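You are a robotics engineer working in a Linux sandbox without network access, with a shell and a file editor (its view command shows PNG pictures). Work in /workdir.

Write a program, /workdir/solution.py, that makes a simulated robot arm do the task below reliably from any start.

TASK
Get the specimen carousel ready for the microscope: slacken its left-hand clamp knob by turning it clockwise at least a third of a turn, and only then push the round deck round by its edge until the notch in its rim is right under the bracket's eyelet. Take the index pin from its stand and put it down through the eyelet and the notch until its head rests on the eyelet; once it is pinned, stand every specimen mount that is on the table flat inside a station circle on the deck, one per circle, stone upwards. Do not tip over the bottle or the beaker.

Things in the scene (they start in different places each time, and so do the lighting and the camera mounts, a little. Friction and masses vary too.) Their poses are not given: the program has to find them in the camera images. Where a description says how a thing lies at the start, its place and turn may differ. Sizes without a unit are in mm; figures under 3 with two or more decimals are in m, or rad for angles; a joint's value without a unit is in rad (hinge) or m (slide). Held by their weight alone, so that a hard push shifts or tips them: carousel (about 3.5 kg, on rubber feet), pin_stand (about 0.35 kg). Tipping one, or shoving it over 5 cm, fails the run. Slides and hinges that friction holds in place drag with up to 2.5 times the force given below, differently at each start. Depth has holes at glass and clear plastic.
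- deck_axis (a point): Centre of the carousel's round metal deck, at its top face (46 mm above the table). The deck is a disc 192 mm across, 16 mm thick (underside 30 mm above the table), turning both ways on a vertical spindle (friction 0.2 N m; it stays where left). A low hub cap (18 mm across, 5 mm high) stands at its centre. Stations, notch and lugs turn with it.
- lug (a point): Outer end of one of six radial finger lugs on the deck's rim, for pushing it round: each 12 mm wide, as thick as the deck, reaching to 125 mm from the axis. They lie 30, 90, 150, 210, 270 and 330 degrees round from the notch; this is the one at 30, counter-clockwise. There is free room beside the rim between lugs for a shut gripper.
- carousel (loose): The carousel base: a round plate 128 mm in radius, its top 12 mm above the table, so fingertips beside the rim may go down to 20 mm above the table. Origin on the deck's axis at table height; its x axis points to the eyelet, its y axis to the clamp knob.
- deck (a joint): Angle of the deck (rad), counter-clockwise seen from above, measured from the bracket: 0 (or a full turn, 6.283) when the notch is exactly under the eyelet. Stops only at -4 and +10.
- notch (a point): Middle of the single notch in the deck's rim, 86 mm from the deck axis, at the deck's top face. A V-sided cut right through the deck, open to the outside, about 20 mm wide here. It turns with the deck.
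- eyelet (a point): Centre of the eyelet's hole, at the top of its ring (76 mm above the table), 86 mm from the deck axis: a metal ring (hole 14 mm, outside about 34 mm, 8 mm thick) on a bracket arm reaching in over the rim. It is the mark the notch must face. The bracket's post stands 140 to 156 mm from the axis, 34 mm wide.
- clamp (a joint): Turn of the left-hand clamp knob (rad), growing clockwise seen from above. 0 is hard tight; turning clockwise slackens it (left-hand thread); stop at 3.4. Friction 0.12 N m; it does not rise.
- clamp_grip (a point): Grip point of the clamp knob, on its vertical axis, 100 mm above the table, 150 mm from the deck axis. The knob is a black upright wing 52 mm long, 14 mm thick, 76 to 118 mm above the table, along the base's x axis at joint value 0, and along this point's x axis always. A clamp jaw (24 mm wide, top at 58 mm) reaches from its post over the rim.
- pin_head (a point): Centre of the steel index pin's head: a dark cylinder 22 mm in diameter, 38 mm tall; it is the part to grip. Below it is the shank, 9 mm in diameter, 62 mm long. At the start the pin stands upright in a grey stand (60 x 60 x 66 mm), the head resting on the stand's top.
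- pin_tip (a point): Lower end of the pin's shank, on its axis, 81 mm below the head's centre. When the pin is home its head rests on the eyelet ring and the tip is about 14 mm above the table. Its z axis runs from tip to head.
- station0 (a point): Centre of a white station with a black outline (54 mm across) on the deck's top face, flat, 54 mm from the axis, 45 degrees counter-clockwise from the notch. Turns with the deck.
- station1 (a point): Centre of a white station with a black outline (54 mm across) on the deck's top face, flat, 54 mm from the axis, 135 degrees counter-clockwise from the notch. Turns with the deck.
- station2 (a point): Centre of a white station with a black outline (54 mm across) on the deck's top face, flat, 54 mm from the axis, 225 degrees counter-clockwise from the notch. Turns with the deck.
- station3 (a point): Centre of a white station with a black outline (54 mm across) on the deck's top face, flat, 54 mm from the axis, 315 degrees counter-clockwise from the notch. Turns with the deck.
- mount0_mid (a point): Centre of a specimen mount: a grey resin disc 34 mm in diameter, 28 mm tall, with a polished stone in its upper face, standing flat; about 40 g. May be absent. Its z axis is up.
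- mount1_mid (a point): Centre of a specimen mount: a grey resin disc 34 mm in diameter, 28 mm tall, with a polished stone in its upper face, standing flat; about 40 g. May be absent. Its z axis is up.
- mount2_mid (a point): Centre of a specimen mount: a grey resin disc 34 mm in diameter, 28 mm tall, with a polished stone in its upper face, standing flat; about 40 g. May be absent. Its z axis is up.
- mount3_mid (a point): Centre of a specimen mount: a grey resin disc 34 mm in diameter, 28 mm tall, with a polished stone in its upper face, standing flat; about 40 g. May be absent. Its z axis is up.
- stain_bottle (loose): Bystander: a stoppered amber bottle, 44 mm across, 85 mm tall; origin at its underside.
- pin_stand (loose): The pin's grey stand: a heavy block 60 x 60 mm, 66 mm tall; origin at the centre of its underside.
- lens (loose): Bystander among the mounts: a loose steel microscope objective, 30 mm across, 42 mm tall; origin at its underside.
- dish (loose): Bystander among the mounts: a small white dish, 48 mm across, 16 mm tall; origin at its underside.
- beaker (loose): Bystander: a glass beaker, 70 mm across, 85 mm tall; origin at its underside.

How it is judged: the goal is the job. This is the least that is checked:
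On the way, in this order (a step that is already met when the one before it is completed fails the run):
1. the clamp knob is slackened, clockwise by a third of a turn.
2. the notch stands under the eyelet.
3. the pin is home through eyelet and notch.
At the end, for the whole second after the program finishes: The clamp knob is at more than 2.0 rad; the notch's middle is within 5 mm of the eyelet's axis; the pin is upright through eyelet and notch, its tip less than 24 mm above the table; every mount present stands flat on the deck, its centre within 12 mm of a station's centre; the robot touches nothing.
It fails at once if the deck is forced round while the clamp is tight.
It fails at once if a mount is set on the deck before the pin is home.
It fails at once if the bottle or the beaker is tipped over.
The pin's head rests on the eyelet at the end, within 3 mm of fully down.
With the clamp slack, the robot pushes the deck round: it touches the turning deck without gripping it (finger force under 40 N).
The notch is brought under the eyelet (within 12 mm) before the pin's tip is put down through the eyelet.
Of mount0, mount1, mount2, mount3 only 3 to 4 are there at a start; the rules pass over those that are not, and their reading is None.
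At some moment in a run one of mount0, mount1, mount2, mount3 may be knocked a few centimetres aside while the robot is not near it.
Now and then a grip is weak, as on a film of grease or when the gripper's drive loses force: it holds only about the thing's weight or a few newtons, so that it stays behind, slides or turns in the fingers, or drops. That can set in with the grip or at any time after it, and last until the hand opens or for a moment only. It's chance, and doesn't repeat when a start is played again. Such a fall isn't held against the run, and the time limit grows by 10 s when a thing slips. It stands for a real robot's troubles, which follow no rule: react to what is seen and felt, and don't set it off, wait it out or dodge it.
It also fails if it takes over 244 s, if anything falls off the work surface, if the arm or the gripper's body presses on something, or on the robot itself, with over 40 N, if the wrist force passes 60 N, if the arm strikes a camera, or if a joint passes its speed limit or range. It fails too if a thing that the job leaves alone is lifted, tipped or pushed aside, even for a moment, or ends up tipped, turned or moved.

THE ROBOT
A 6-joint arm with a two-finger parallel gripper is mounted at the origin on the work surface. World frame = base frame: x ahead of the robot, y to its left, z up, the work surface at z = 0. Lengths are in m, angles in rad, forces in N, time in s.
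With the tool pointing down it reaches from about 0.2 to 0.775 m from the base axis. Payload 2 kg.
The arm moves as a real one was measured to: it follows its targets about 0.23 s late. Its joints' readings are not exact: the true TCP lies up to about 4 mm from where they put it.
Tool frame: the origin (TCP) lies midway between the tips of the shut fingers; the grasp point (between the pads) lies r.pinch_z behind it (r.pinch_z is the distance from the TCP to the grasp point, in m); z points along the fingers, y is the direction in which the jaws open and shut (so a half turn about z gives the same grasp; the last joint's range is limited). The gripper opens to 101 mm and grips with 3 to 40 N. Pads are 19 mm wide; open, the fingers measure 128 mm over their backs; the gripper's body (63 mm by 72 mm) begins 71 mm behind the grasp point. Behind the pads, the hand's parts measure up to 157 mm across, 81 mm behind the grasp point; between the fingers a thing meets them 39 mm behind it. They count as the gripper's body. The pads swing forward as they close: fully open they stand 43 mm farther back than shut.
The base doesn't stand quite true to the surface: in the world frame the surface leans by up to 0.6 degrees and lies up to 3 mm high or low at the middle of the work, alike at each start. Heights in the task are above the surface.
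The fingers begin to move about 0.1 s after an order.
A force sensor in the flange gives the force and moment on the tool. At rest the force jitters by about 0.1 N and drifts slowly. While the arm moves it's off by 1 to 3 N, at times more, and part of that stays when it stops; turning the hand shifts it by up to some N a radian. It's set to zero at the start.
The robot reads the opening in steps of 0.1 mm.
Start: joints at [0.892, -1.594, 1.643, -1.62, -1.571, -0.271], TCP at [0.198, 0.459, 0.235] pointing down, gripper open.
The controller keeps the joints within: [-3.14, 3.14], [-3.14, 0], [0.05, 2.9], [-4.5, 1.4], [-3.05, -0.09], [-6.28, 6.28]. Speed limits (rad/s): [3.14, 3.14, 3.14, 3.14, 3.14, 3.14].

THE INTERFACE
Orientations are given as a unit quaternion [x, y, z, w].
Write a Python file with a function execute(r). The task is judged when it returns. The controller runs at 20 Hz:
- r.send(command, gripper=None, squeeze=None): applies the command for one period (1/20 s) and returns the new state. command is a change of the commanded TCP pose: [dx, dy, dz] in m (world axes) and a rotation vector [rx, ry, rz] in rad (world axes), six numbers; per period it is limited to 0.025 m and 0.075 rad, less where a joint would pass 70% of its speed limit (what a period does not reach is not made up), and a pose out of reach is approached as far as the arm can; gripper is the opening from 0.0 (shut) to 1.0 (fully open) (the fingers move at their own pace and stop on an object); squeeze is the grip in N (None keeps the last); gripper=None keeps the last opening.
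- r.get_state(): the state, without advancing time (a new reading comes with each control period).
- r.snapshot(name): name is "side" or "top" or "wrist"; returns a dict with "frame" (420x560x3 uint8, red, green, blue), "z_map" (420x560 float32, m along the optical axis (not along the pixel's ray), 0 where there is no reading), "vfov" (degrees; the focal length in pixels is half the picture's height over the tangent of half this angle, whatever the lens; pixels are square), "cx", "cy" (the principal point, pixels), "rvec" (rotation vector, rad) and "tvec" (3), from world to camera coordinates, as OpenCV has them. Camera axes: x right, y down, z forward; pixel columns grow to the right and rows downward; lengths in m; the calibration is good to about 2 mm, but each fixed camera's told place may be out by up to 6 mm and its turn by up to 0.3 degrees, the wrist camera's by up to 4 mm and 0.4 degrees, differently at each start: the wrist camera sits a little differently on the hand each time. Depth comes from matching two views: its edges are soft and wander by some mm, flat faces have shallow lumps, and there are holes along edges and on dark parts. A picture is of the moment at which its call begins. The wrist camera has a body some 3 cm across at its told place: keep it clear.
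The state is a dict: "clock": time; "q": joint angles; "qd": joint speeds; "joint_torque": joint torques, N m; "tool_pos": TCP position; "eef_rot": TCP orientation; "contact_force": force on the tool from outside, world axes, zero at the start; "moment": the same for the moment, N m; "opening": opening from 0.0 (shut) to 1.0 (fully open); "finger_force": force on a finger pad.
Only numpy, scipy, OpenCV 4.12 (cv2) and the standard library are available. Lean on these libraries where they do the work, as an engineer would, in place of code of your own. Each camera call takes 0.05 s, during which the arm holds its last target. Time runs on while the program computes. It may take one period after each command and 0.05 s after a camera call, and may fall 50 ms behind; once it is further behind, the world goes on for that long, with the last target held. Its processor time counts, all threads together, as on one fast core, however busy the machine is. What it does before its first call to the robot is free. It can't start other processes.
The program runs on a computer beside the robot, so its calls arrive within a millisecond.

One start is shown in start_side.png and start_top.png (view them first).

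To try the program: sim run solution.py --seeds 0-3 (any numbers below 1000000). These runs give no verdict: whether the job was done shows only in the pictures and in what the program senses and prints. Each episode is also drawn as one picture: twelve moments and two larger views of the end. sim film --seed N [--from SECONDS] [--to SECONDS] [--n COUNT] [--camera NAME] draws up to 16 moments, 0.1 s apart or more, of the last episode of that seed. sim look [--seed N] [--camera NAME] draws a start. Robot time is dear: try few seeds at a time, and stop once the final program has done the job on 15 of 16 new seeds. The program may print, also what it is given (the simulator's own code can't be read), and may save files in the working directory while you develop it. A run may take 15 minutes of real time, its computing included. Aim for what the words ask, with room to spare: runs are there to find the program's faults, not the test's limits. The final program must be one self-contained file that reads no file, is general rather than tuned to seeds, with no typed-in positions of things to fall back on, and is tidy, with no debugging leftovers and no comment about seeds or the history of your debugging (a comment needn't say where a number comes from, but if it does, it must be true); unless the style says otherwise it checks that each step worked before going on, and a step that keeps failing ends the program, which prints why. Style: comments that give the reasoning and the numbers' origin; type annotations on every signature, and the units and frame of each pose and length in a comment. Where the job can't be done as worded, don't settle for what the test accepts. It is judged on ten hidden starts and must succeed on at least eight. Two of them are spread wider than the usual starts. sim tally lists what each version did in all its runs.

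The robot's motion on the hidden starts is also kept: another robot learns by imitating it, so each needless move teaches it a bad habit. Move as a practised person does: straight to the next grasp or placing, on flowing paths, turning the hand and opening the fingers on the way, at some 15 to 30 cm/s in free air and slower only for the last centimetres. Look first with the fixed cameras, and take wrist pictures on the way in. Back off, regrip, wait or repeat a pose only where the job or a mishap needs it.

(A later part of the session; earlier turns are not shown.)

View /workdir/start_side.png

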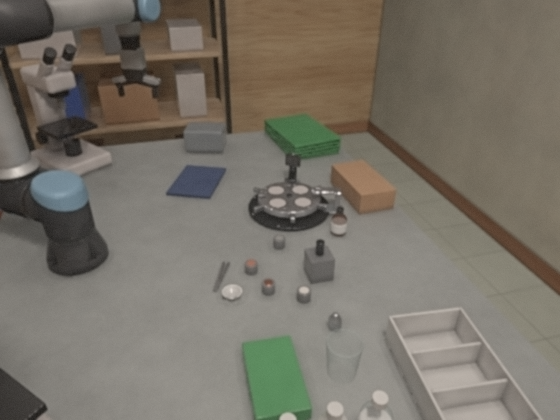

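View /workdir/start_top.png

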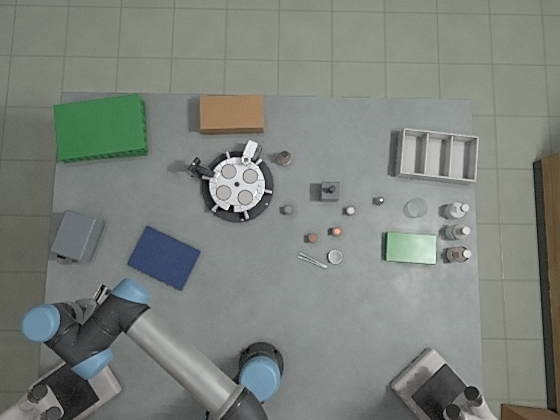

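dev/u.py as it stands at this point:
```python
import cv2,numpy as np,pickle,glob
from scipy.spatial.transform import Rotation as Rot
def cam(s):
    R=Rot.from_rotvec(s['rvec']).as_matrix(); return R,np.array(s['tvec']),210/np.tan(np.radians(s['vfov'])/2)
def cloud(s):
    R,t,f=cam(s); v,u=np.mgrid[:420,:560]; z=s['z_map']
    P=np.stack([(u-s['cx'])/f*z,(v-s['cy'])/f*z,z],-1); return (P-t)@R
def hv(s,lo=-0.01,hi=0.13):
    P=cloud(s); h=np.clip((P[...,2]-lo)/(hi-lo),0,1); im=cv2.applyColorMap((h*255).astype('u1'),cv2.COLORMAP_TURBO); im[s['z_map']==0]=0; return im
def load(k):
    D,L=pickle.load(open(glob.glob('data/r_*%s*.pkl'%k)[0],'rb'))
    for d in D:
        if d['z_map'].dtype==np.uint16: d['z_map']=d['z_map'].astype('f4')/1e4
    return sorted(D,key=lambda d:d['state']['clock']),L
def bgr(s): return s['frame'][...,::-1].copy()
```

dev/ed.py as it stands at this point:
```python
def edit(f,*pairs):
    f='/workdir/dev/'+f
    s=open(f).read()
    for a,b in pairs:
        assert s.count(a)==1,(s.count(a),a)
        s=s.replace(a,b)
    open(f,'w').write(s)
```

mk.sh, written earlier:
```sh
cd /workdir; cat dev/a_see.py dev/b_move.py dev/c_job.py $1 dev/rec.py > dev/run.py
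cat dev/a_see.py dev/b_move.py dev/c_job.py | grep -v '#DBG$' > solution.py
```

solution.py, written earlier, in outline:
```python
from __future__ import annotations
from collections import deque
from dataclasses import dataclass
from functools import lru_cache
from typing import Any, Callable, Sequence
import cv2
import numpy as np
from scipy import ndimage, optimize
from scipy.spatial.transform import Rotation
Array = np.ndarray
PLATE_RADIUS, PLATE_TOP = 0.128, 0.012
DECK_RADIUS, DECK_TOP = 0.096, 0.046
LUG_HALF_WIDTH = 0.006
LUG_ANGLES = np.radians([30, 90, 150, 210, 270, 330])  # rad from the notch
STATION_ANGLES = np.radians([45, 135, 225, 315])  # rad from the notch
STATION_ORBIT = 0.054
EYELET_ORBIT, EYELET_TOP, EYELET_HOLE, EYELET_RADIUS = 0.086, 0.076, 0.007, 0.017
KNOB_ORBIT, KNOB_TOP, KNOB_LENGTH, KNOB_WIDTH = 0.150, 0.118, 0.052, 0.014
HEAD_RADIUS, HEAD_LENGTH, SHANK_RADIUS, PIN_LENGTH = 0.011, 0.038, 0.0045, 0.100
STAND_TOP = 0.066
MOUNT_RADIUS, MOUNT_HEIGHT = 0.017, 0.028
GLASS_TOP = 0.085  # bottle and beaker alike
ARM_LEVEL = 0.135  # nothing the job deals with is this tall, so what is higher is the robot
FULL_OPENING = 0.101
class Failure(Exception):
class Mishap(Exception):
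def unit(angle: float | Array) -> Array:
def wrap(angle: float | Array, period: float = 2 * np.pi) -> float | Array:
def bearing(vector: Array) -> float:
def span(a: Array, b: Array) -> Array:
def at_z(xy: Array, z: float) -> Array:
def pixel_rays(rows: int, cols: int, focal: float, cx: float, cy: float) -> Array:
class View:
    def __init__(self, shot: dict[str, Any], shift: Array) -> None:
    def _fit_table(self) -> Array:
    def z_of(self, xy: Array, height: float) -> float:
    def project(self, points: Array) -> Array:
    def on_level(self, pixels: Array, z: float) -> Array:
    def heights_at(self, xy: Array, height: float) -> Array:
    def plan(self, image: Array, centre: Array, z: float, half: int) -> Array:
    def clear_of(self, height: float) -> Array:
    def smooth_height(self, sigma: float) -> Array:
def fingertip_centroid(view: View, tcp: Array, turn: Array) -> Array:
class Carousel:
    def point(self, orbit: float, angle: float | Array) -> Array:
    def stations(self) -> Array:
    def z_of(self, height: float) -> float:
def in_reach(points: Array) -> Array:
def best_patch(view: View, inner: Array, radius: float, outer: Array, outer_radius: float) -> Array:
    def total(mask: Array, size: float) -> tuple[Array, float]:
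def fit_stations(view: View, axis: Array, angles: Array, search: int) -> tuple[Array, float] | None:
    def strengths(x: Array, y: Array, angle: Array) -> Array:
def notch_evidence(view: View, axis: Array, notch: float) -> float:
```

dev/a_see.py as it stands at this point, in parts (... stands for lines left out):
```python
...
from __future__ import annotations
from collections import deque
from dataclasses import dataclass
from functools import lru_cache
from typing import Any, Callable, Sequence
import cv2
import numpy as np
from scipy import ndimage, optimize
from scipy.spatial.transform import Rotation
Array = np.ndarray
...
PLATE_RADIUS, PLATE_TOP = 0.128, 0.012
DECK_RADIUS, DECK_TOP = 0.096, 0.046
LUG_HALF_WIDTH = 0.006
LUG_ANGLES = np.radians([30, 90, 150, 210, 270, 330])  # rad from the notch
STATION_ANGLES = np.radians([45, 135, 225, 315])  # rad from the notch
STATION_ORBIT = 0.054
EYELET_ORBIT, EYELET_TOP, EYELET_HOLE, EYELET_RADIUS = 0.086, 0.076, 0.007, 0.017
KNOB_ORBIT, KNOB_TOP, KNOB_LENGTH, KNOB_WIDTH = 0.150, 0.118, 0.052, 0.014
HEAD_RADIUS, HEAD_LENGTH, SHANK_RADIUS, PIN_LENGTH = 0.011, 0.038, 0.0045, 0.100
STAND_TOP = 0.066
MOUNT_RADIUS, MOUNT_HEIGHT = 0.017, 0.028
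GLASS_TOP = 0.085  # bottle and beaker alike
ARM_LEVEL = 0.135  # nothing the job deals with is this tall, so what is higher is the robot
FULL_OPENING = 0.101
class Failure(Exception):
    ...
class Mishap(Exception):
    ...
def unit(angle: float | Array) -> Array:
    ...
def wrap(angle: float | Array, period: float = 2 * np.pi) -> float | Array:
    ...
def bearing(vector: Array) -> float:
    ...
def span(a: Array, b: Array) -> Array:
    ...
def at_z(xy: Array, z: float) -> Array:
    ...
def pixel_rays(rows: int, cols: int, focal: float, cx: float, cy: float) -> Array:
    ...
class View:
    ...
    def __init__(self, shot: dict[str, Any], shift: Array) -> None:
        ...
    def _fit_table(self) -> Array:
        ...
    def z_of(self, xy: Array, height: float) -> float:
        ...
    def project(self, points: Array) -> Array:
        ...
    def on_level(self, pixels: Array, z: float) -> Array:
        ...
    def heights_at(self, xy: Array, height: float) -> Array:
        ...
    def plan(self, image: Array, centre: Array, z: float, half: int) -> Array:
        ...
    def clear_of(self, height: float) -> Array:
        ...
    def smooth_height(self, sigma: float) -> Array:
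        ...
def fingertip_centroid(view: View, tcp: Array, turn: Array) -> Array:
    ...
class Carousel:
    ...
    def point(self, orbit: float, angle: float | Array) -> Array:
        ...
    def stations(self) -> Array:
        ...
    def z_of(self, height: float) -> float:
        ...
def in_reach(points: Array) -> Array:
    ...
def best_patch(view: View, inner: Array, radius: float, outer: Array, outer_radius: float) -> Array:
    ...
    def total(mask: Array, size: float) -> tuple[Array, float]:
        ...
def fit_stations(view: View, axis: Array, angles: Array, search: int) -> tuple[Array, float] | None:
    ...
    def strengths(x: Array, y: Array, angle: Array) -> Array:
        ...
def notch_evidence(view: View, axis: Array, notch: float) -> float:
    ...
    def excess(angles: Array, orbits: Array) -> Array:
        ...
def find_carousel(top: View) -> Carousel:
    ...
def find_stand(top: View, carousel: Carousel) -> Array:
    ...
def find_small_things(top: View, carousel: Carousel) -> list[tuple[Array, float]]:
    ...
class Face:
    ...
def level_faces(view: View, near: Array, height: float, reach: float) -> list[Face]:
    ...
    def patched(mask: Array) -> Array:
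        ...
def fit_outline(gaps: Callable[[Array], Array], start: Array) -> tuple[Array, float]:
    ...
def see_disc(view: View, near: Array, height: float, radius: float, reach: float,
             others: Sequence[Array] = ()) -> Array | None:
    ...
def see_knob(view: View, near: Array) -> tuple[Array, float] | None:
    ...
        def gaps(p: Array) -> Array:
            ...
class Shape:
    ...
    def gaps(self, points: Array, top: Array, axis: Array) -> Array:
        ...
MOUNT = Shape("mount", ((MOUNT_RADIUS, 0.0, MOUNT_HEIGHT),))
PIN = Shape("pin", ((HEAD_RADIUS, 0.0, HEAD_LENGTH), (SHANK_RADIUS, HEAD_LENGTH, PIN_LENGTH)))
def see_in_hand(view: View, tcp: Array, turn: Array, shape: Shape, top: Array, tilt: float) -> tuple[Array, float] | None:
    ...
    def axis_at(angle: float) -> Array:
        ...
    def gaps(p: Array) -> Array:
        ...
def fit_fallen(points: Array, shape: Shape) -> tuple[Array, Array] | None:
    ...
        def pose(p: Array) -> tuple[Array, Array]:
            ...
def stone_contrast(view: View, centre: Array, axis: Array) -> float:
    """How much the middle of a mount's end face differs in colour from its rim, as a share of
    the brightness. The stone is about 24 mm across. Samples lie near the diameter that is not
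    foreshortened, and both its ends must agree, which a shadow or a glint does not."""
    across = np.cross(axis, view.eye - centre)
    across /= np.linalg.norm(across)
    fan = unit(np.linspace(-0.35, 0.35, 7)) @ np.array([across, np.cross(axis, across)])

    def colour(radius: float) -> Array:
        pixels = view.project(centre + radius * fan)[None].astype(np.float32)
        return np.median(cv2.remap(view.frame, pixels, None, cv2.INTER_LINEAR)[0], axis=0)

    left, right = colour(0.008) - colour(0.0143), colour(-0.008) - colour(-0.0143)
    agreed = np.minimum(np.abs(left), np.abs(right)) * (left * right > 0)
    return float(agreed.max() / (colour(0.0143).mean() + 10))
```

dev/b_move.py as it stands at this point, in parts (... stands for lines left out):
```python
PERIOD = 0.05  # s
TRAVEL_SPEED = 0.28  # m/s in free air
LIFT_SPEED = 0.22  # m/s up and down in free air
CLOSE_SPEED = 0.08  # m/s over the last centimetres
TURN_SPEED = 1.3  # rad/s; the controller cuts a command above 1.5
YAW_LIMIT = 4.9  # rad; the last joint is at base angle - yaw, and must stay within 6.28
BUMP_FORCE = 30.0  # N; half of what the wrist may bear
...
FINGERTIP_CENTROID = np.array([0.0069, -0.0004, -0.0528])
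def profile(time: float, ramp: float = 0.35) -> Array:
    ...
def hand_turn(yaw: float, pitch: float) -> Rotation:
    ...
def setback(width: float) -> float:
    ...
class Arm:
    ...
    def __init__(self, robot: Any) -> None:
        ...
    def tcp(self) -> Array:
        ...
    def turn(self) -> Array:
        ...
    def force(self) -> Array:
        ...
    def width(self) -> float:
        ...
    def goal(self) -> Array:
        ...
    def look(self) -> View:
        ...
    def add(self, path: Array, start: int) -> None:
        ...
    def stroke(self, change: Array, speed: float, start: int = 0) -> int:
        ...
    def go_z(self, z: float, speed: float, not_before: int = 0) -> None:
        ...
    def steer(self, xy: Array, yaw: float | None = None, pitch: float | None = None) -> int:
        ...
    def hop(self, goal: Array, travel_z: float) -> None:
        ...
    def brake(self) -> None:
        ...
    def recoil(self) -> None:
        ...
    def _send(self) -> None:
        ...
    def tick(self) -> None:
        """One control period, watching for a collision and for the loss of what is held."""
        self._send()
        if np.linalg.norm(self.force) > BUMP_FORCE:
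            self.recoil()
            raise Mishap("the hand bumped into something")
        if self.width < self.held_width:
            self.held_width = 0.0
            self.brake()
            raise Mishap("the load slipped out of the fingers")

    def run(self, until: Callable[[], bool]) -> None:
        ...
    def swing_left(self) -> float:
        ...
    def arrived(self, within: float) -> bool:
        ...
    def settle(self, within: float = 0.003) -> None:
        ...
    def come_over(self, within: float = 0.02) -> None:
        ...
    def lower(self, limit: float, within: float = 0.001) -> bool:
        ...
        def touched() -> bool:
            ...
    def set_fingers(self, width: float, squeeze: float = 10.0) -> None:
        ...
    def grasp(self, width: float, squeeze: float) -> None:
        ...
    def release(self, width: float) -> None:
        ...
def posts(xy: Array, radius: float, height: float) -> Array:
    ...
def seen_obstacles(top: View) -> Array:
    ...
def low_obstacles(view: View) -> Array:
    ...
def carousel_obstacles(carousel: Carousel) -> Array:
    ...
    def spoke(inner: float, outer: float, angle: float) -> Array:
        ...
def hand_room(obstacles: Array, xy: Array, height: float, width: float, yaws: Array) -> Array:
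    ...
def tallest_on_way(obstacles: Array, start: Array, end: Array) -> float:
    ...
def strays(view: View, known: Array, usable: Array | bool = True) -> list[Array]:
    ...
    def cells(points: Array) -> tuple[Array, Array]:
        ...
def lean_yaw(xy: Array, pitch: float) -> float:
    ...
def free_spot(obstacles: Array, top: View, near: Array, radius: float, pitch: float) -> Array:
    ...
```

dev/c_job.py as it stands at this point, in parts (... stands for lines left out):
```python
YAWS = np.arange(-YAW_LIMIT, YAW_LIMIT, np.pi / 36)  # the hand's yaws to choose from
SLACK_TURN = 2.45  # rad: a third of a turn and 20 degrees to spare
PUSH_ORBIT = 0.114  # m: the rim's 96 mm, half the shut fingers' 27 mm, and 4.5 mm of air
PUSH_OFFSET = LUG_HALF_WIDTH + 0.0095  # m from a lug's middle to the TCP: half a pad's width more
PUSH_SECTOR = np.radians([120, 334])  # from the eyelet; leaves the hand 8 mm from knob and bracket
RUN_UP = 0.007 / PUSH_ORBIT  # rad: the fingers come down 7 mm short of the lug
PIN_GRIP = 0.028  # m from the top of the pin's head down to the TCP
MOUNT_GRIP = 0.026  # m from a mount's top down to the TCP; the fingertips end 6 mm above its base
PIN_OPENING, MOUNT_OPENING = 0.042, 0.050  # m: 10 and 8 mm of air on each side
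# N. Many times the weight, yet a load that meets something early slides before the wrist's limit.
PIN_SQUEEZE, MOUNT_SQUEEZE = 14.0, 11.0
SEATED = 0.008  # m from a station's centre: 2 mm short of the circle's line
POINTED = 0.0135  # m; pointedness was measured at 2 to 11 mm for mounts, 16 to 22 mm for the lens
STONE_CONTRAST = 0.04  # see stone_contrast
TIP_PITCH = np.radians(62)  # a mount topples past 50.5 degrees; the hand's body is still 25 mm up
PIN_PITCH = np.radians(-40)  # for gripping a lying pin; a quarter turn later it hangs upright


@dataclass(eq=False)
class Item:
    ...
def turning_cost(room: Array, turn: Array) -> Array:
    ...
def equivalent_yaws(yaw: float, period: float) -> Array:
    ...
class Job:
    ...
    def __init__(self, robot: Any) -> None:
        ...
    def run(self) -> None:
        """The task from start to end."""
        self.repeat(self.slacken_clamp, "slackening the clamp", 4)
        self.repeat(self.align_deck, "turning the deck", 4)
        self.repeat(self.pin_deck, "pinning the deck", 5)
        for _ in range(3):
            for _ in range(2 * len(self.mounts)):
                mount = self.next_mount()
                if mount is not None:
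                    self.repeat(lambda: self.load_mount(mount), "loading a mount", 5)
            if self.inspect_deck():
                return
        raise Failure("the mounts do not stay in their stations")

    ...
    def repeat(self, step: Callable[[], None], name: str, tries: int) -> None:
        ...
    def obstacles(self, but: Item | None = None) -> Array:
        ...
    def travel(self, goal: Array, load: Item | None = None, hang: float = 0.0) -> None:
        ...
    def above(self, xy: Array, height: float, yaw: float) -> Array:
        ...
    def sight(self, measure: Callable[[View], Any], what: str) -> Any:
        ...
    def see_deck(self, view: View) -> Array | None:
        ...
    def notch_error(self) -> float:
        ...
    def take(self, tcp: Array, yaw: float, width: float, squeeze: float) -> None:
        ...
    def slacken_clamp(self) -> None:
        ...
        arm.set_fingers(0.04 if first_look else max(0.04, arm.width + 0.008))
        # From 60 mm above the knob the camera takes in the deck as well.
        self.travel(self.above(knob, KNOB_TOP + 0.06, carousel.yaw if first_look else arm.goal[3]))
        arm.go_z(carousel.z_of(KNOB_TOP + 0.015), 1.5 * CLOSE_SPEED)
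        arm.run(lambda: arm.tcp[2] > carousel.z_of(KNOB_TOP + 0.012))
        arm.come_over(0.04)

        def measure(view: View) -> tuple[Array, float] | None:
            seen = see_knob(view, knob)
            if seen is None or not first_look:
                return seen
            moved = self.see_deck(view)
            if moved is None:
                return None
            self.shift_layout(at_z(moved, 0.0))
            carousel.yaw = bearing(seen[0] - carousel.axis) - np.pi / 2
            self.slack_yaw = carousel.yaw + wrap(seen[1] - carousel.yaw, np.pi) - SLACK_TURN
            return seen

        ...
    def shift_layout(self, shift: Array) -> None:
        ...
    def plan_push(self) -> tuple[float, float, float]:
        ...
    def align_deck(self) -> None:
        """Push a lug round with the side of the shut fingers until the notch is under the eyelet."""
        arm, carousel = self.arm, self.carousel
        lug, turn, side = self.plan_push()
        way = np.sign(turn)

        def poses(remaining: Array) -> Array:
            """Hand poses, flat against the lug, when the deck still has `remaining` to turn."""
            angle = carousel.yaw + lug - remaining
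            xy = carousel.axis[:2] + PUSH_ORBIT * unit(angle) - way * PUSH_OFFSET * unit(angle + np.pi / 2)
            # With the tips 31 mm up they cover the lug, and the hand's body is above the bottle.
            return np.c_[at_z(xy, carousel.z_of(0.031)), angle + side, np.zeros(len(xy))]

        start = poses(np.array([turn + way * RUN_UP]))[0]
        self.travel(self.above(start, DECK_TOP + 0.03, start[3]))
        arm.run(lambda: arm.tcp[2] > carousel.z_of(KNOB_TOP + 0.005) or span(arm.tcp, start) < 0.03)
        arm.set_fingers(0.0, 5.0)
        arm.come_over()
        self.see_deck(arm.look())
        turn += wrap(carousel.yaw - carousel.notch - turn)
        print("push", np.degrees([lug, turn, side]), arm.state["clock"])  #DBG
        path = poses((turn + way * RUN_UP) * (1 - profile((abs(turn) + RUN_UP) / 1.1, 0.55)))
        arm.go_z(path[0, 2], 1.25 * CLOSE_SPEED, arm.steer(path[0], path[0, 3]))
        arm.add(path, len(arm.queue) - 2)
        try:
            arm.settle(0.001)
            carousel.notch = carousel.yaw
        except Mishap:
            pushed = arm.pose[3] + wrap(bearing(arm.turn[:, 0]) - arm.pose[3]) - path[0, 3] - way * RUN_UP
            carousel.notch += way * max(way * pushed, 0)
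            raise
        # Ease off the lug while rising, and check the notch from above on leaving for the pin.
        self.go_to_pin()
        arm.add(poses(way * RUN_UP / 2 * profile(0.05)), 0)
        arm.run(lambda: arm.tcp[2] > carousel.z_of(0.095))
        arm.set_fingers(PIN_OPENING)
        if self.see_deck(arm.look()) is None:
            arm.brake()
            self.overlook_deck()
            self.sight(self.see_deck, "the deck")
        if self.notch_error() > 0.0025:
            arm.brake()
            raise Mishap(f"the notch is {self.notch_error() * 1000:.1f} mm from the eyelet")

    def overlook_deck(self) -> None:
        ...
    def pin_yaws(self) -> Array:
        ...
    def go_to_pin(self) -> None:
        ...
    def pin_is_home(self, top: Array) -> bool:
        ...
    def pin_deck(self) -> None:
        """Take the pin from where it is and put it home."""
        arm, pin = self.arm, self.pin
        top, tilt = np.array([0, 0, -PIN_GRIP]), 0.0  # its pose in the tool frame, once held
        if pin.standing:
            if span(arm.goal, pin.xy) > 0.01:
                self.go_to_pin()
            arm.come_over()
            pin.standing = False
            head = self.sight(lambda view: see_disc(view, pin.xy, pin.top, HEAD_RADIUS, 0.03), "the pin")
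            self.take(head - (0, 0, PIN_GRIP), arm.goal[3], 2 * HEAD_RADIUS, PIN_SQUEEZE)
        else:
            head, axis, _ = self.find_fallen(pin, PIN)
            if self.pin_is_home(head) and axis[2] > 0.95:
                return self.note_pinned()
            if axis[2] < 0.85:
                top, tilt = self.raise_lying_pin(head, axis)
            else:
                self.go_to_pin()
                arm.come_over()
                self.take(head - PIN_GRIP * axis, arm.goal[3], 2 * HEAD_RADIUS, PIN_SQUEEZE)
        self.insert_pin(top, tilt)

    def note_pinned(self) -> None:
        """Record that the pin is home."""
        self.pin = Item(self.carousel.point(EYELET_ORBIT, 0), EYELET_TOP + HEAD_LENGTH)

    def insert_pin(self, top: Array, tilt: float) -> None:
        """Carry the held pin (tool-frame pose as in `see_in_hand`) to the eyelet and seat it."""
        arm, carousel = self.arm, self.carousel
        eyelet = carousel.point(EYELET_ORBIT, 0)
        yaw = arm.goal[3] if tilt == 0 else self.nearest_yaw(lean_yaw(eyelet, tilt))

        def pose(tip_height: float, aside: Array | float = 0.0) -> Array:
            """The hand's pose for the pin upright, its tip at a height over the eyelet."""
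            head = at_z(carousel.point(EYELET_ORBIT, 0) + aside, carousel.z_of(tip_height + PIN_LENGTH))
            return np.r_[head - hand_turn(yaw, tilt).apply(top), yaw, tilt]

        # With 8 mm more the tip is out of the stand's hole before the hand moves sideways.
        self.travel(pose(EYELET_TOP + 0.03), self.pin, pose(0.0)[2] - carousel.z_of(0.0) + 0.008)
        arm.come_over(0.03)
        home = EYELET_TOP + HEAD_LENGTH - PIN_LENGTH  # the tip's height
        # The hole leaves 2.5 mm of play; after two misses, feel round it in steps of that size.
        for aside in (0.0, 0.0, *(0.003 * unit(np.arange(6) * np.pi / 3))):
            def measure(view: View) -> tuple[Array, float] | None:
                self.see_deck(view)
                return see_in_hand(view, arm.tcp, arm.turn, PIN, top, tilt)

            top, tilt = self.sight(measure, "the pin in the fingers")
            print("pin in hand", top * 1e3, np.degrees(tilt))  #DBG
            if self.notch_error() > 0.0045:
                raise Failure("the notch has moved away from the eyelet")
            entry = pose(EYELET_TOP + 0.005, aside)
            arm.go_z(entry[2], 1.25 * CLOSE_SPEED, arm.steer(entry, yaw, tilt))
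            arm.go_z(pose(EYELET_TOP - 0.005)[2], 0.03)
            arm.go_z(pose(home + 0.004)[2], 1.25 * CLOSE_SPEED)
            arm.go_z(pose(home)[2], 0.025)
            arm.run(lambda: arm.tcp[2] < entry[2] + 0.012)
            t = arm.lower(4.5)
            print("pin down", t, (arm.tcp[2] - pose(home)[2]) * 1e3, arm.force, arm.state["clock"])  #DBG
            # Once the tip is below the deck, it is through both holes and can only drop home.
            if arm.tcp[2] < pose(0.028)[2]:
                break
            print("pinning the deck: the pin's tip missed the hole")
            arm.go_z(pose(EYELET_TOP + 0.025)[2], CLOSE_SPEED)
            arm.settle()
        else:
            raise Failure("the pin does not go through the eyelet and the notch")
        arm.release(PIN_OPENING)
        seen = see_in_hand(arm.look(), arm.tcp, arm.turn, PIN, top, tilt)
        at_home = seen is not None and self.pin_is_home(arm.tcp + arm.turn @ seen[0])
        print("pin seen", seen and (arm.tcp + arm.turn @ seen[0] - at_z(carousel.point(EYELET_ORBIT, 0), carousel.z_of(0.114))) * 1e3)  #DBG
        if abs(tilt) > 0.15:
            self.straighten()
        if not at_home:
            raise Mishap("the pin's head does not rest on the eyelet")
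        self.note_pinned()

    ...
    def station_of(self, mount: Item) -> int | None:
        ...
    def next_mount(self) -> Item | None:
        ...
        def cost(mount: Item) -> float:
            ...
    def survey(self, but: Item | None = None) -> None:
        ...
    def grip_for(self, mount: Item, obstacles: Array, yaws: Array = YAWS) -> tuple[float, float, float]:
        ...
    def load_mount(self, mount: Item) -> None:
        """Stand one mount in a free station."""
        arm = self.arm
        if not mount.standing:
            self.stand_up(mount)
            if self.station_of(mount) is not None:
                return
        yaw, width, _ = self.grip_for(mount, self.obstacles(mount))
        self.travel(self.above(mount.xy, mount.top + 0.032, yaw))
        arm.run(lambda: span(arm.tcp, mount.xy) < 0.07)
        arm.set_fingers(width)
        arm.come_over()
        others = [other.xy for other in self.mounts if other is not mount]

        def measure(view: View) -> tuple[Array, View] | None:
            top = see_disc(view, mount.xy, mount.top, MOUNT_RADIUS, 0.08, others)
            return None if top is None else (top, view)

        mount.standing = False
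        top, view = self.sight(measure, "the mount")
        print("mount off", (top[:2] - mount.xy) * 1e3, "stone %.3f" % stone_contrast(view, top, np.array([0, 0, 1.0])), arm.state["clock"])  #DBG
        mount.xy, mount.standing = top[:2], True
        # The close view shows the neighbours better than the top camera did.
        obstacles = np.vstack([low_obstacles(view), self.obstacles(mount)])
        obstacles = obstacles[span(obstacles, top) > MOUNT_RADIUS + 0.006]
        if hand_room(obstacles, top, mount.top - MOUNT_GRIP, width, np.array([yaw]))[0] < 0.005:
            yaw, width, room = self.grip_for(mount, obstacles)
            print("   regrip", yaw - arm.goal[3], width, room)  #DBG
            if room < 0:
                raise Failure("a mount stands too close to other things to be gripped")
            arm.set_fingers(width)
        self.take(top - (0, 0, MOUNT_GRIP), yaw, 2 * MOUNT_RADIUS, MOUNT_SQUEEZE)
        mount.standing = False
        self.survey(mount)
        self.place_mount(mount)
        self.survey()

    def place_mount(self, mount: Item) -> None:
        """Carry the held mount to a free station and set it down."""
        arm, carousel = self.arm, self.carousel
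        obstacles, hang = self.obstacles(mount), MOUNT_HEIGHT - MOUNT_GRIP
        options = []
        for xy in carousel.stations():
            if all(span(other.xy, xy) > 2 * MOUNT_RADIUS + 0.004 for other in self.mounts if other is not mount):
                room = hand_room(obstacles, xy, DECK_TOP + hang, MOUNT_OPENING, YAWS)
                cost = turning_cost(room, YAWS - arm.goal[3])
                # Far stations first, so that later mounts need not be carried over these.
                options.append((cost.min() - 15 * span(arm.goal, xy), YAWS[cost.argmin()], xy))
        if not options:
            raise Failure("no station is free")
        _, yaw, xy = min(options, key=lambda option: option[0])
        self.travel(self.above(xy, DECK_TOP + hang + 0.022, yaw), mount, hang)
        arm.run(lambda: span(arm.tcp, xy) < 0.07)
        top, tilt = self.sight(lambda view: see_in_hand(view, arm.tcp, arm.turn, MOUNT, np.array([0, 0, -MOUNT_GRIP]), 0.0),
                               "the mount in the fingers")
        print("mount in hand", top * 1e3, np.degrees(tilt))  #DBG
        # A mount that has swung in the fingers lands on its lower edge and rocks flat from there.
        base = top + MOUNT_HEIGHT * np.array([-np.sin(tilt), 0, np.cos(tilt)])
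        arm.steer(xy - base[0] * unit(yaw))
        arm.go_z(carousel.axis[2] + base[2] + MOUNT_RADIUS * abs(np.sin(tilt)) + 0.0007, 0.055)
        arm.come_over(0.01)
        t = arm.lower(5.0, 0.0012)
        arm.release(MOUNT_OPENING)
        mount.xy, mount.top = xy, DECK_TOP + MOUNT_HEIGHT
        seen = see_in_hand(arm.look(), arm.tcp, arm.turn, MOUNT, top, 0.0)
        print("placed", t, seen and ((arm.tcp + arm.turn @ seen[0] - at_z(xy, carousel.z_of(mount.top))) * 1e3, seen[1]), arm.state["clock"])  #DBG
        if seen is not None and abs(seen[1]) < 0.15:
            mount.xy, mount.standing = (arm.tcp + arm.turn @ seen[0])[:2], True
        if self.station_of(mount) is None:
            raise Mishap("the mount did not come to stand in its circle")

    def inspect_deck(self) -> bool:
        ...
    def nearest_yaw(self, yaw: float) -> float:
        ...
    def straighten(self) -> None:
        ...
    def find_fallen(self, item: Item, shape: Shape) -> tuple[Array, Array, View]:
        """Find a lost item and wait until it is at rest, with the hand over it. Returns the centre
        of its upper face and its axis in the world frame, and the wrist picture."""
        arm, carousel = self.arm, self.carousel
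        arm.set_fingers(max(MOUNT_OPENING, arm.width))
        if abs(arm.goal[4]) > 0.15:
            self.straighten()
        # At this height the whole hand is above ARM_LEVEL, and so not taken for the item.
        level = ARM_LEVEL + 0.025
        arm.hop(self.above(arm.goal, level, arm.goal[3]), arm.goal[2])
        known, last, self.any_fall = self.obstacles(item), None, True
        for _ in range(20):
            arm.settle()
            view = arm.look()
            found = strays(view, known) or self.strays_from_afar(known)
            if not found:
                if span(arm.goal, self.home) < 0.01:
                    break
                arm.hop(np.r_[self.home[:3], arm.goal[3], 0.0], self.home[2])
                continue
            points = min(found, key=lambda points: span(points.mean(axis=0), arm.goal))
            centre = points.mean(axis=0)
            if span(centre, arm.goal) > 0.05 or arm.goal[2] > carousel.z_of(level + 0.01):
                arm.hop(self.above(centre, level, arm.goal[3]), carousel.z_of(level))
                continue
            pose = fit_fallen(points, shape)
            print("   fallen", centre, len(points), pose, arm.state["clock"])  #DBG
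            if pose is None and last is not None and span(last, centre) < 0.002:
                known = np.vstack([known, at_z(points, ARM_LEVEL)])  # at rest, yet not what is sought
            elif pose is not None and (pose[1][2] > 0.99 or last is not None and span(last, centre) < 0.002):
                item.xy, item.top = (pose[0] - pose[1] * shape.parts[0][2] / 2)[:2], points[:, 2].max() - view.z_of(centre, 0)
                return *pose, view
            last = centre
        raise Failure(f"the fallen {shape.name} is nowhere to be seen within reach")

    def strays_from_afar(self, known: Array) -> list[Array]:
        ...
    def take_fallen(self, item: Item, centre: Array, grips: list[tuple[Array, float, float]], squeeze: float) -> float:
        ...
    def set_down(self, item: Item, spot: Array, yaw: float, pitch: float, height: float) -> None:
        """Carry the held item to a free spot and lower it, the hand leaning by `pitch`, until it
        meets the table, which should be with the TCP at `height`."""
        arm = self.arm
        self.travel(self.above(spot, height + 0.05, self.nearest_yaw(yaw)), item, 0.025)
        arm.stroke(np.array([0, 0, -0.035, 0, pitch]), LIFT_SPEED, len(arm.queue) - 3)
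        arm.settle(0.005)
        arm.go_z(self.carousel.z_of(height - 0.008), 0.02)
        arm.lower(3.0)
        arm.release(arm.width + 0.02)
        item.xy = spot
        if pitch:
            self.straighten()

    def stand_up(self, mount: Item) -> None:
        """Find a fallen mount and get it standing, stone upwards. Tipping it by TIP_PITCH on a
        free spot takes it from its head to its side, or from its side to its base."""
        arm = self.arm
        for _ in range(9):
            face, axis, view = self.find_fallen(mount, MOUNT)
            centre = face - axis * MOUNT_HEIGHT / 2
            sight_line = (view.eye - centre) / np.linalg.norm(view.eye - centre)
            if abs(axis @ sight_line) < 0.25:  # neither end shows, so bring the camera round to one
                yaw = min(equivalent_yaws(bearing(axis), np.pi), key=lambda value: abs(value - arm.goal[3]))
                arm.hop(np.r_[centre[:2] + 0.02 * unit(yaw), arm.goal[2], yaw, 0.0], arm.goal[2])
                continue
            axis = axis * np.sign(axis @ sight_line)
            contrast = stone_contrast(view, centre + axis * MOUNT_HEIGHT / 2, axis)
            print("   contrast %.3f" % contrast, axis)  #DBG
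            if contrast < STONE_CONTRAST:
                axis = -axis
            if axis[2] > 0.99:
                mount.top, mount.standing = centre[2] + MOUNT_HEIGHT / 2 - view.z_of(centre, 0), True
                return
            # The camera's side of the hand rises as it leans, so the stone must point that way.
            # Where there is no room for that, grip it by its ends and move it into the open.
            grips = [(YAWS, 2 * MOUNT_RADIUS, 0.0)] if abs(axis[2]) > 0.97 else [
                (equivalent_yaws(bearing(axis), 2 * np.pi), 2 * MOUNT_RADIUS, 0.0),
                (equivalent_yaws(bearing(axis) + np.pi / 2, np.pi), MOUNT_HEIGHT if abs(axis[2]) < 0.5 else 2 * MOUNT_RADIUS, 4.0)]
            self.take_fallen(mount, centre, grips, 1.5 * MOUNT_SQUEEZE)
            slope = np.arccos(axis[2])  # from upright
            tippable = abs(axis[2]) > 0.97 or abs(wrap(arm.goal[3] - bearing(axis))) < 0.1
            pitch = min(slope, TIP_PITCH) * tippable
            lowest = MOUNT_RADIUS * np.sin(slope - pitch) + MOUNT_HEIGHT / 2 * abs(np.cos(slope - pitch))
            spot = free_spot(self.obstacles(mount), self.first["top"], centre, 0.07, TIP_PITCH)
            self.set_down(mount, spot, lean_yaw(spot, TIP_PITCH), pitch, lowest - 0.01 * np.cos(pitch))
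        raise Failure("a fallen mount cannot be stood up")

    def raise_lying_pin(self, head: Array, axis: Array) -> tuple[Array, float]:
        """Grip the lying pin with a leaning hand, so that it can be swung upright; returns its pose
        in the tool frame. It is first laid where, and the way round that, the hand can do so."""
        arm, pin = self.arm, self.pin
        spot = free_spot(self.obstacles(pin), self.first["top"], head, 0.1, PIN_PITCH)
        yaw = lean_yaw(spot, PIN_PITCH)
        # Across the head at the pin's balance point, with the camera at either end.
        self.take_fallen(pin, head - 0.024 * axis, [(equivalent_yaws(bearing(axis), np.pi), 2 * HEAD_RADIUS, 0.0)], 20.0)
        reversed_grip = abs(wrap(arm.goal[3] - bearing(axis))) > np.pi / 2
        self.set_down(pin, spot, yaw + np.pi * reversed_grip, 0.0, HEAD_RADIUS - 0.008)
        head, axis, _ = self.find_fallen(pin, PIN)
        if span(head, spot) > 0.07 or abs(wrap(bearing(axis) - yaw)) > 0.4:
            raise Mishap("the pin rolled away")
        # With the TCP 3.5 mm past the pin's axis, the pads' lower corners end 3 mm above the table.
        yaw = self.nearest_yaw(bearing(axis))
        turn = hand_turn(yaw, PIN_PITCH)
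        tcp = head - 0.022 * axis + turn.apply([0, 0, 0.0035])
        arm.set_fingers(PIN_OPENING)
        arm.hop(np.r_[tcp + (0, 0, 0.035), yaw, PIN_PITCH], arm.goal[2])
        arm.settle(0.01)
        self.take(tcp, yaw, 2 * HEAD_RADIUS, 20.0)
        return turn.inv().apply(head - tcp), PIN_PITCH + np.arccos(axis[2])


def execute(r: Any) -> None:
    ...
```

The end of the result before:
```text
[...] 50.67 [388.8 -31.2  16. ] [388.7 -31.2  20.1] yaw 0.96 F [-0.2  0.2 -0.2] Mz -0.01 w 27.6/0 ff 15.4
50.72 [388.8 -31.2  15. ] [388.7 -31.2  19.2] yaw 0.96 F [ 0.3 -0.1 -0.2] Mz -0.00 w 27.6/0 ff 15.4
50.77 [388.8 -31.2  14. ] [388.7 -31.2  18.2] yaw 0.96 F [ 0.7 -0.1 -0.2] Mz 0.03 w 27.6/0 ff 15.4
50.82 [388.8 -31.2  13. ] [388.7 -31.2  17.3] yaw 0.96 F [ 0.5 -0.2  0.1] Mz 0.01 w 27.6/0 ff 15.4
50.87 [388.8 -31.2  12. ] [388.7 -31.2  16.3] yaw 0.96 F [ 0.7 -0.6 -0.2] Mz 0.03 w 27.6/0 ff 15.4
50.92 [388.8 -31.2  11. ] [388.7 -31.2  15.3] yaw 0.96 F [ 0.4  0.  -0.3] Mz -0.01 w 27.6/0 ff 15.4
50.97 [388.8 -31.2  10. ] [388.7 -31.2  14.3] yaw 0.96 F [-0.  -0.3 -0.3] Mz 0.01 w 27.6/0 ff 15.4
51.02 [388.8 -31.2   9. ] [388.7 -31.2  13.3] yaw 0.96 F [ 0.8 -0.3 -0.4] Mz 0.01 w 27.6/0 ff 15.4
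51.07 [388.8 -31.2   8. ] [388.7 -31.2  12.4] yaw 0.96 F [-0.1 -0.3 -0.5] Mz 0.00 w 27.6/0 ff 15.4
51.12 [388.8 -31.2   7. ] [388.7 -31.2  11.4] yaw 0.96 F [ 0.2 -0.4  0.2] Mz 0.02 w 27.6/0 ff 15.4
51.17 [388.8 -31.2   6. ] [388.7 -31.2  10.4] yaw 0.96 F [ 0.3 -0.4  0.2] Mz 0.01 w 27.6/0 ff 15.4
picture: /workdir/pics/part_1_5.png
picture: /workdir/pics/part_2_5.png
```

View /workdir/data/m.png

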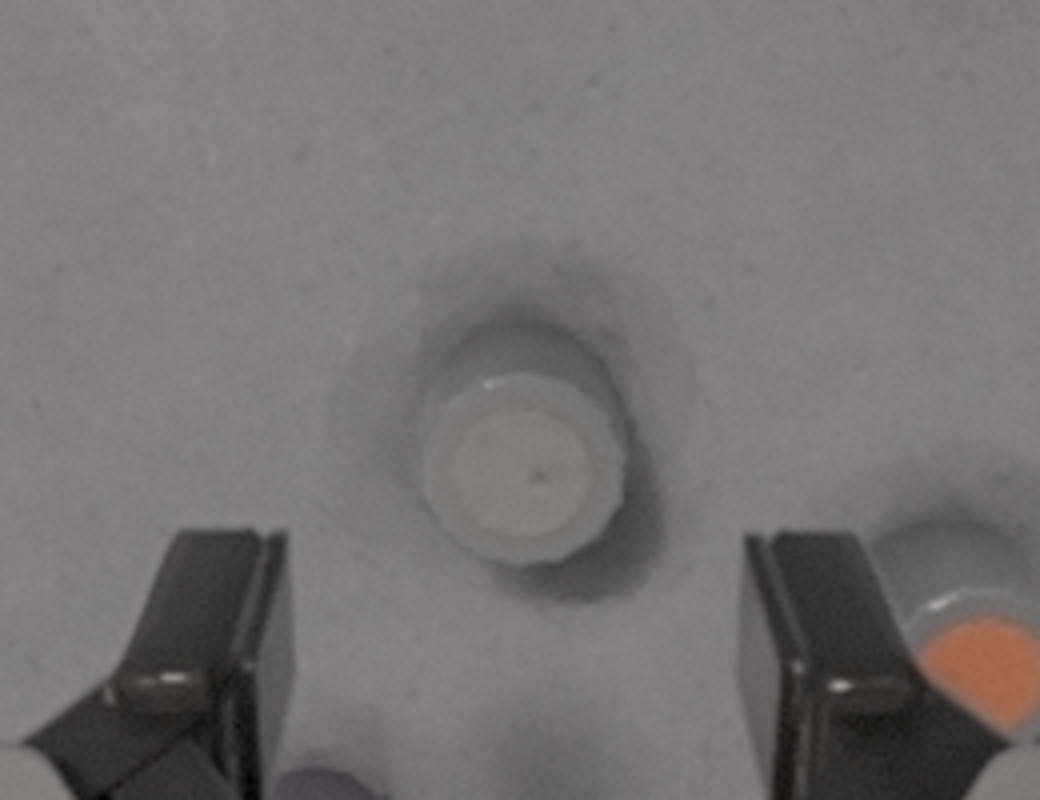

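```bash
cd /workdir; cat > dev/t6.py <<'E'
import sys; sys.path.insert(0,'dev'); sys.path.insert(0,'.')
from u import *
from solution import *
np.set_printoptions(precision=2,suppress=True,linewidth=200)
T=lambda st:Rot.from_quat(st['eef_rot']).as_matrix()
A=[];B=[];rows=[];ys=[];n=0
for f in sorted(glob.glob('data/r_*.pkl')):
    D,L=load(f[7:-4]); W=[d for d in D if d['name']=='wrist']
    if len(W)<4 or W[1]['state']['clock']>3: continue
    st=W[0]['state']; sh=FINGERTIP_CENTROID-fingertip_centroid(View(W[0],np.zeros(3)),st['tool_pos'],T(st))
    c=find_carousel(View(D[0],np.zeros(3))); ts=np.array([l[2]['clock'] for l in L]); P=np.array([l[2]['tool_pos'] for l in L]); Y=np.unwrap([bearing(T(l[2])[:,0]) for l in L])
    out=[]
    for s in W[1:5]+W[5:6]:
        st=s['state']; v=View(s,T(st)@sh); i=np.argmin(abs(ts-st['clock'])); vel=(P[i]-P[i-1])/.05; w=(Y[i]-Y[i-1])/.05
        r=fit_stations(v,c.axis,(c.notch if len(out)<2 else c.yaw)+np.arange(-.21,.22,.03),18)
        if r is None: continue
        d=r[0]-st['tool_pos']; out.append((r,vel[:2]+w*np.array([-d[1],d[0]]),w,Y[i],vel[2]))
    print(f,sh*1e3,*['| %.2f w %.2f'%(np.degrees(o[0][1]),o[2]) for o in out[:2]])
    A.append(out[0][2]-out[1][2]); B.append(out[0][0][1]-out[1][0][1])
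    for r,vel,w,y,vz in out:
        for k in range(2):
            row=np.zeros(63); row[0]=vel[k]; row[1]=unit(y)[k]; row[2]=unit(y-np.pi/2)[k]; row[3+2*n+k]=1; rows.append(row); ys.append(r[0][k])
    n+=1
A=np.array(A);B=np.array(B); print('tau',A@B/(A@A)*1e3)
x=np.linalg.lstsq(np.array(rows),ys,rcond=None)[0]; print(x[:3]*1e3,(np.array(rows)@x-ys).std()*1e3)
E
python3 dev/t6.py
```

```text
data/r_15281850800.pkl [ 2.37 -0.63 -0.35] | 177.66 w -0.77 | 177.66 w 0.83
data/r_15737188184.pkl [0.74 2.57 0.92] | 151.59 w -0.58 | 151.88 w 1.15
data/r_15737191203.pkl [ 2.63 -0.89 -0.77] | 177.66 w -0.77 | 177.66 w 0.83
data/r_15737304830.pkl [-0.93 -0.22  0.76] | 87.95 w -0.56 | 87.95 w -0.08
data/r_15881037554.pkl [-1.15 -0.05 -2.49] | 171.93 w -0.76 | 171.65 w 0.78
data/r_15881040852.pkl [-0.96 -0.22  0.8 ] | 87.95 w -0.56 | 87.95 w -0.09
data/r_15881045255.pkl [-3.23 -1.02 -1.43] | 65.32 w -0.71 | 65.32 w -0.19
data/r_15941367899.pkl [-3.23 -1.02 -1.43] | 65.32 w -0.71 | 65.32 w -0.19
data/r_15941458889.pkl [-1.15 -0.05 -2.49] | 171.93 w -0.76 | 171.65 w 0.78
data/r_15941596673.pkl [-0.96 -0.22  0.8 ] | 87.95 w -0.56 | 87.95 w -0.08
data/r_16080828197.pkl [-1.15 -0.05 -2.49] | 171.93 w -0.76 | 171.65 w 0.77
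tau -0.875405397025755
[ 0.58 -0.67 -0.67] 0.6595959586620035
```

```bash
cd /workdir; python3 - <<'E'
import sys; sys.path.insert(0,'dev')
from ed import edit
edit('a_see.py',('''def unit(''','''class Slip(Mishap):
    """The load has left the fingers."""


def unit('''),("np.linspace(-0.35, 0.35, 7)","np.linspace(-0.4, 0.4, 11)"))
edit('b_move.py',('raise Mishap("the load slipped','raise Slip("the load slipped'))
edit('c_job.py',
("STONE_CONTRAST = 0.04  # see stone_contrast","STONE_CONTRAST = 0.025  # measured: up to 0.01 for a bare end, 0.05 for the faintest stone"),
("PIN_SQUEEZE, MOUNT_SQUEEZE = 14.0, 11.0","PIN_SQUEEZE, MOUNT_SQUEEZE = 12.0, 10.0"),
('''        self.insert_pin(top, tilt)
''','''        try:
            self.insert_pin(top, tilt)
        except Slip:
            pin.standing = tilt == 0 and span(arm.tcp, pin.xy) < 0.004  # it slid back into its hole
            raise
'''),
('''            if span(arm.goal, pin.xy) > 0.01:
                self.go_to_pin()
''','''            arm.set_fingers(PIN_OPENING)
            if np.linalg.norm(arm.goal[:3] - self.above(pin.xy, pin.top + 0.025, 0.0)[:3]) > 0.005:
                self.go_to_pin()
            arm.run(lambda: arm.width > 2 * HEAD_RADIUS + 0.01)
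'''),
('''            def measure(view: View) -> tuple[Array, float] | None:
                self.see_deck(view)
                return see_in_hand(view, arm.tcp, arm.turn, PIN, top, tilt)

            top, tilt = self.sight(measure, "the pin in the fingers")
''','''            view = arm.look()
            self.see_deck(view)
            top, tilt = see_in_hand(view, arm.tcp, arm.turn, PIN, top, tilt) or (top, tilt)
'''),
('''        self.place_mount(mount)
''','''        try:
            self.place_mount(mount)
        except Slip:
            # Lost within 4 cm of where it stood, it has only stayed behind.
            mount.standing = span(arm.tcp, top) < 0.012 and arm.tcp[2] < top[2] + 0.015
            raise
'''),
('''        arm.set_fingers(width)
        arm.come_over()
''','''        arm.set_fingers(width)
        arm.run(lambda: arm.width > 2 * MOUNT_RADIUS)
        arm.come_over()
'''),
('''        arm.run(lambda: span(arm.tcp, xy) < 0.07)
        top, tilt = self.sight(lambda view: see_in_hand(view, arm.tcp, arm.turn, MOUNT, np.array([0, 0, -MOUNT_GRIP]), 0.0),
                               "the mount in the fingers")
        print("mount in hand", top * 1e3, np.degrees(tilt))  #DBG
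        # A mount that has swung in the fingers lands on its lower edge and rocks flat from there.
        base = top + MOUNT_HEIGHT * np.array([-np.sin(tilt), 0, np.cos(tilt)])
        arm.steer(xy - base[0] * unit(yaw))
        arm.go_z(carousel.axis[2] + base[2] + MOUNT_RADIUS * abs(np.sin(tilt)) + 0.0007, 0.055)
        arm.come_over(0.01)
        t = arm.lower(5.0, 0.0012)
''','''        top, tilt = np.array([0, 0, -MOUNT_GRIP]), 0.0  # its pose in the tool frame

        def touchdown() -> Array:
            """Where the TCP sets the mount 0.7 mm over the station, as it now sits in the fingers.
            One that has swung lands on its lower edge and rocks flat from there."""
            nonlocal top, tilt
            top, tilt = see_in_hand(arm.look(), arm.tcp, arm.turn, MOUNT, top, tilt) or (top, tilt)
            print("mount in hand", top * 1e3, np.degrees(tilt), arm.tcp[2] - carousel.axis[2])  #DBG
            base = top + MOUNT_HEIGHT * np.array([-np.sin(tilt), 0, np.cos(tilt)])
            return at_z(xy - base[0] * unit(yaw), carousel.axis[2] + base[2] + MOUNT_RADIUS * abs(np.sin(tilt)) + 0.0007)

        # It can slide at any time, so look on the way in and again just before it lands.
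        arm.run(lambda: span(arm.tcp, xy) < 0.07)
        target = touchdown()
        arm.steer(target)
        arm.go_z(target[2], 0.055)
        arm.run(lambda: arm.tcp[2] < target[2] + 0.02)
        arm.stroke(np.r_[touchdown() - target, 0, 0], CLOSE_SPEED)
        t = arm.lower(5.0, 0.0012)
'''),
('''        """Carry the held item to a free spot and lower it, the hand leaning by `pitch`, until it
        meets the table, which should be with the TCP at `height`."""
        arm = self.arm
        self.travel(self.above(spot, height + 0.05, self.nearest_yaw(yaw)), item, 0.025)
        arm.stroke(np.array([0, 0, -0.035, 0, pitch]), LIFT_SPEED, len(arm.queue) - 3)
        arm.settle(0.005)
        arm.go_z(self.carousel.z_of(height - 0.008), 0.02)
        arm.lower(3.0)
''','''        """Carry the held item to a free spot and let it go 2 mm over the table, the hand leaning
        by `pitch`. It would touch with the TCP at `height`."""
        arm = self.arm
        self.travel(self.above(spot, height + 0.055, self.nearest_yaw(yaw)), item, 0.025)
        arm.come_over()
        z = arm.look().z_of(spot, height)
        arm.stroke(np.array([0, 0, z + 0.018 - arm.goal[2], 0, pitch]), LIFT_SPEED, len(arm.queue) - 3)
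        arm.settle(0.01)
        arm.go_z(z + 0.002, 0.018)
        arm.lower(3.5)
'''),
('''        for _ in range(9):
            face, axis, view = self.find_fallen(mount, MOUNT)
''','''        for _ in range(9):
            face, axis, view = self.find_fallen(mount, MOUNT)
'''))
E
cat > dev/hook_p.py <<'E'


_H=dict(n=0,t=0,held=False,left=0)
_DROPS={2:26}
def _hook(s,c,g,sq):
    st=s.r.get_state(); held=st['finger_force']>6 and st['opening']>.08
    if held and not _H['held']: _H['n']+=1; _H['t']=0
    _H['held']=held; _H['t']+=1
    if held and _DROPS.get(_H['n'])==_H['t']: _H['left']=3; _H['g']=st['opening']+.05; print('HOOK drop',st['clock'],st['tool_pos'])
    if _H['left']>0: _H['left']-=1; g=_H['g']
    return c,g,sq
def _run(self):
    self.repeat(self.slacken_clamp, "slackening the clamp", 4)
    self.repeat(self.align_deck, "turning the deck", 4)
    self.repeat(self.pin_deck, "pinning the deck", 5)
Job.run=_run
E
sh dev/mk.sh dev/hook_p.py; sim run dev/run.py --seeds 6-8
```

```text
seed 6: ran (22.9 s, 0.2 s of it while the program computed)
  peaks (forces smoothed over 0.04 s; joint_speed as a share of its limit): {'wrist_N': 10.26, 'joint_speed': 0.43}
  printed:
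       deck moved [ 5.75    6.     -2.2682] notch -60.02 1.725
    knob r 150.8 wing -0.16
       deck moved [ 1.5    -1.      1.1425] notch -61.10 7.275
    push [ 210.       61.0952 -270.    ] 7.275
       deck moved [0.     0.     0.0613] notch 0.00 10.725
    pinning the deck: the load slipped out of the fingers
       at 14.525 [ 0.7046 -0.152   0.112 ]
       fallen [ 0.7048 -0.153   0.0999] 1475 (array([ 0.7049, -0.1514,  0.1059]), array([0.0005, 0.0107, 0.9999])) 15.175
       deck moved [-0.25    0.5    -1.6087] notch 0.29 19.3
    pin in hand [  0.334    0.     -27.8714] 0.22894815078423605
    pin down True 0.9816188789852492 [-2.7738 -5.9832  6.9325] 21.4
    pin seen [-0.0275  0.3311  1.0777]
    Done: clamp slack, deck pinned, every mount in a station.
    /workdir/data/r_16332914399.pkl end 21.6
seed 7: ran (22.67 s, 0.22 s of it while the program computed)
  peaks (forces smoothed over 0.04 s; joint_speed as a share of its limit): {'wrist_N': 7.37, 'joint_speed': 0.48}
  printed:
       deck moved [ 3.75    4.25   -2.7528] notch 130.52 1.85
    knob r 150.0 wing -0.22
       deck moved [ 0.     -1.      0.3242] notch 130.60 9.1
    push [ 150.     -130.5958 -270.    ] 9.1
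       deck moved [1.25   0.25   0.5564] notch 0.00 13.65
    HOOK drop 18.1 [ 0.609  -0.0701  0.1884]
    pinning the deck: the load slipped out of the fingers
       at 18.45 [0.6101 0.024  0.1906]
       fallen [0.7393 0.0558 0.0213] 1009 (array([0.7332, 0.0355, 0.0136]), array([-0.37  , -0.9288, -0.0177])) 21.1
       fallen [0.7395 0.0561 0.0212] 1013 (array([0.7336, 0.0354, 0.0138]), array([-0.3539, -0.9352, -0.01  ])) 21.2333
    Stopped: there is no free patch of table on which to turn a fallen thing
    /workdir/data/r_16333016046.pkl end 21.3667
seed 8: ran (19.48 s, 0.28 s of it while the program computed)
  peaks (forces smoothed over 0.04 s; joint_speed as a share of its limit): {'wrist_N': 11.42, 'joint_speed': 0.54}
  printed:
       deck moved [ 2.      3.75   -2.8735] notch -89.46 1.4917
    knob r 150.9 wing -0.11
       deck moved [ 0.25    0.25   -0.6141] notch -89.57 7.2917
    push [ 270.       89.5719 -270.    ] 7.2917
       deck moved [ 0.      0.75   -0.8394] notch -0.29 11.1417
    HOOK drop 15.7417 [ 0.6564 -0.2304  0.2032]
    pinning the deck: the load slipped out of the fingers
       at 16.0917 [ 0.6451 -0.1378  0.2067]
       fallen [ 0.639 -0.096  0.018] 1781 (array([ 0.6337, -0.0505,  0.0128]), array([-0.1333,  0.9911, -0.0047])) 17.8917
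       fallen [ 0.6392 -0.0966  0.018 ] 1764 (array([ 0.634 , -0.0505,  0.0131]), array([-0.1303,  0.9915, -0.0011])) 18.025
    Stopped: a fallen thing lies too close to others to be gripped
    /workdir/data/r_16332964481.pkl end 18.1833
seed 6 drawn, picture: /workdir/pics/film_30_6.png
seed 7 drawn, picture: /workdir/pics/film_30_7.png
seed 8 drawn, picture: /workdir/pics/film_30_8.png
3 run
```

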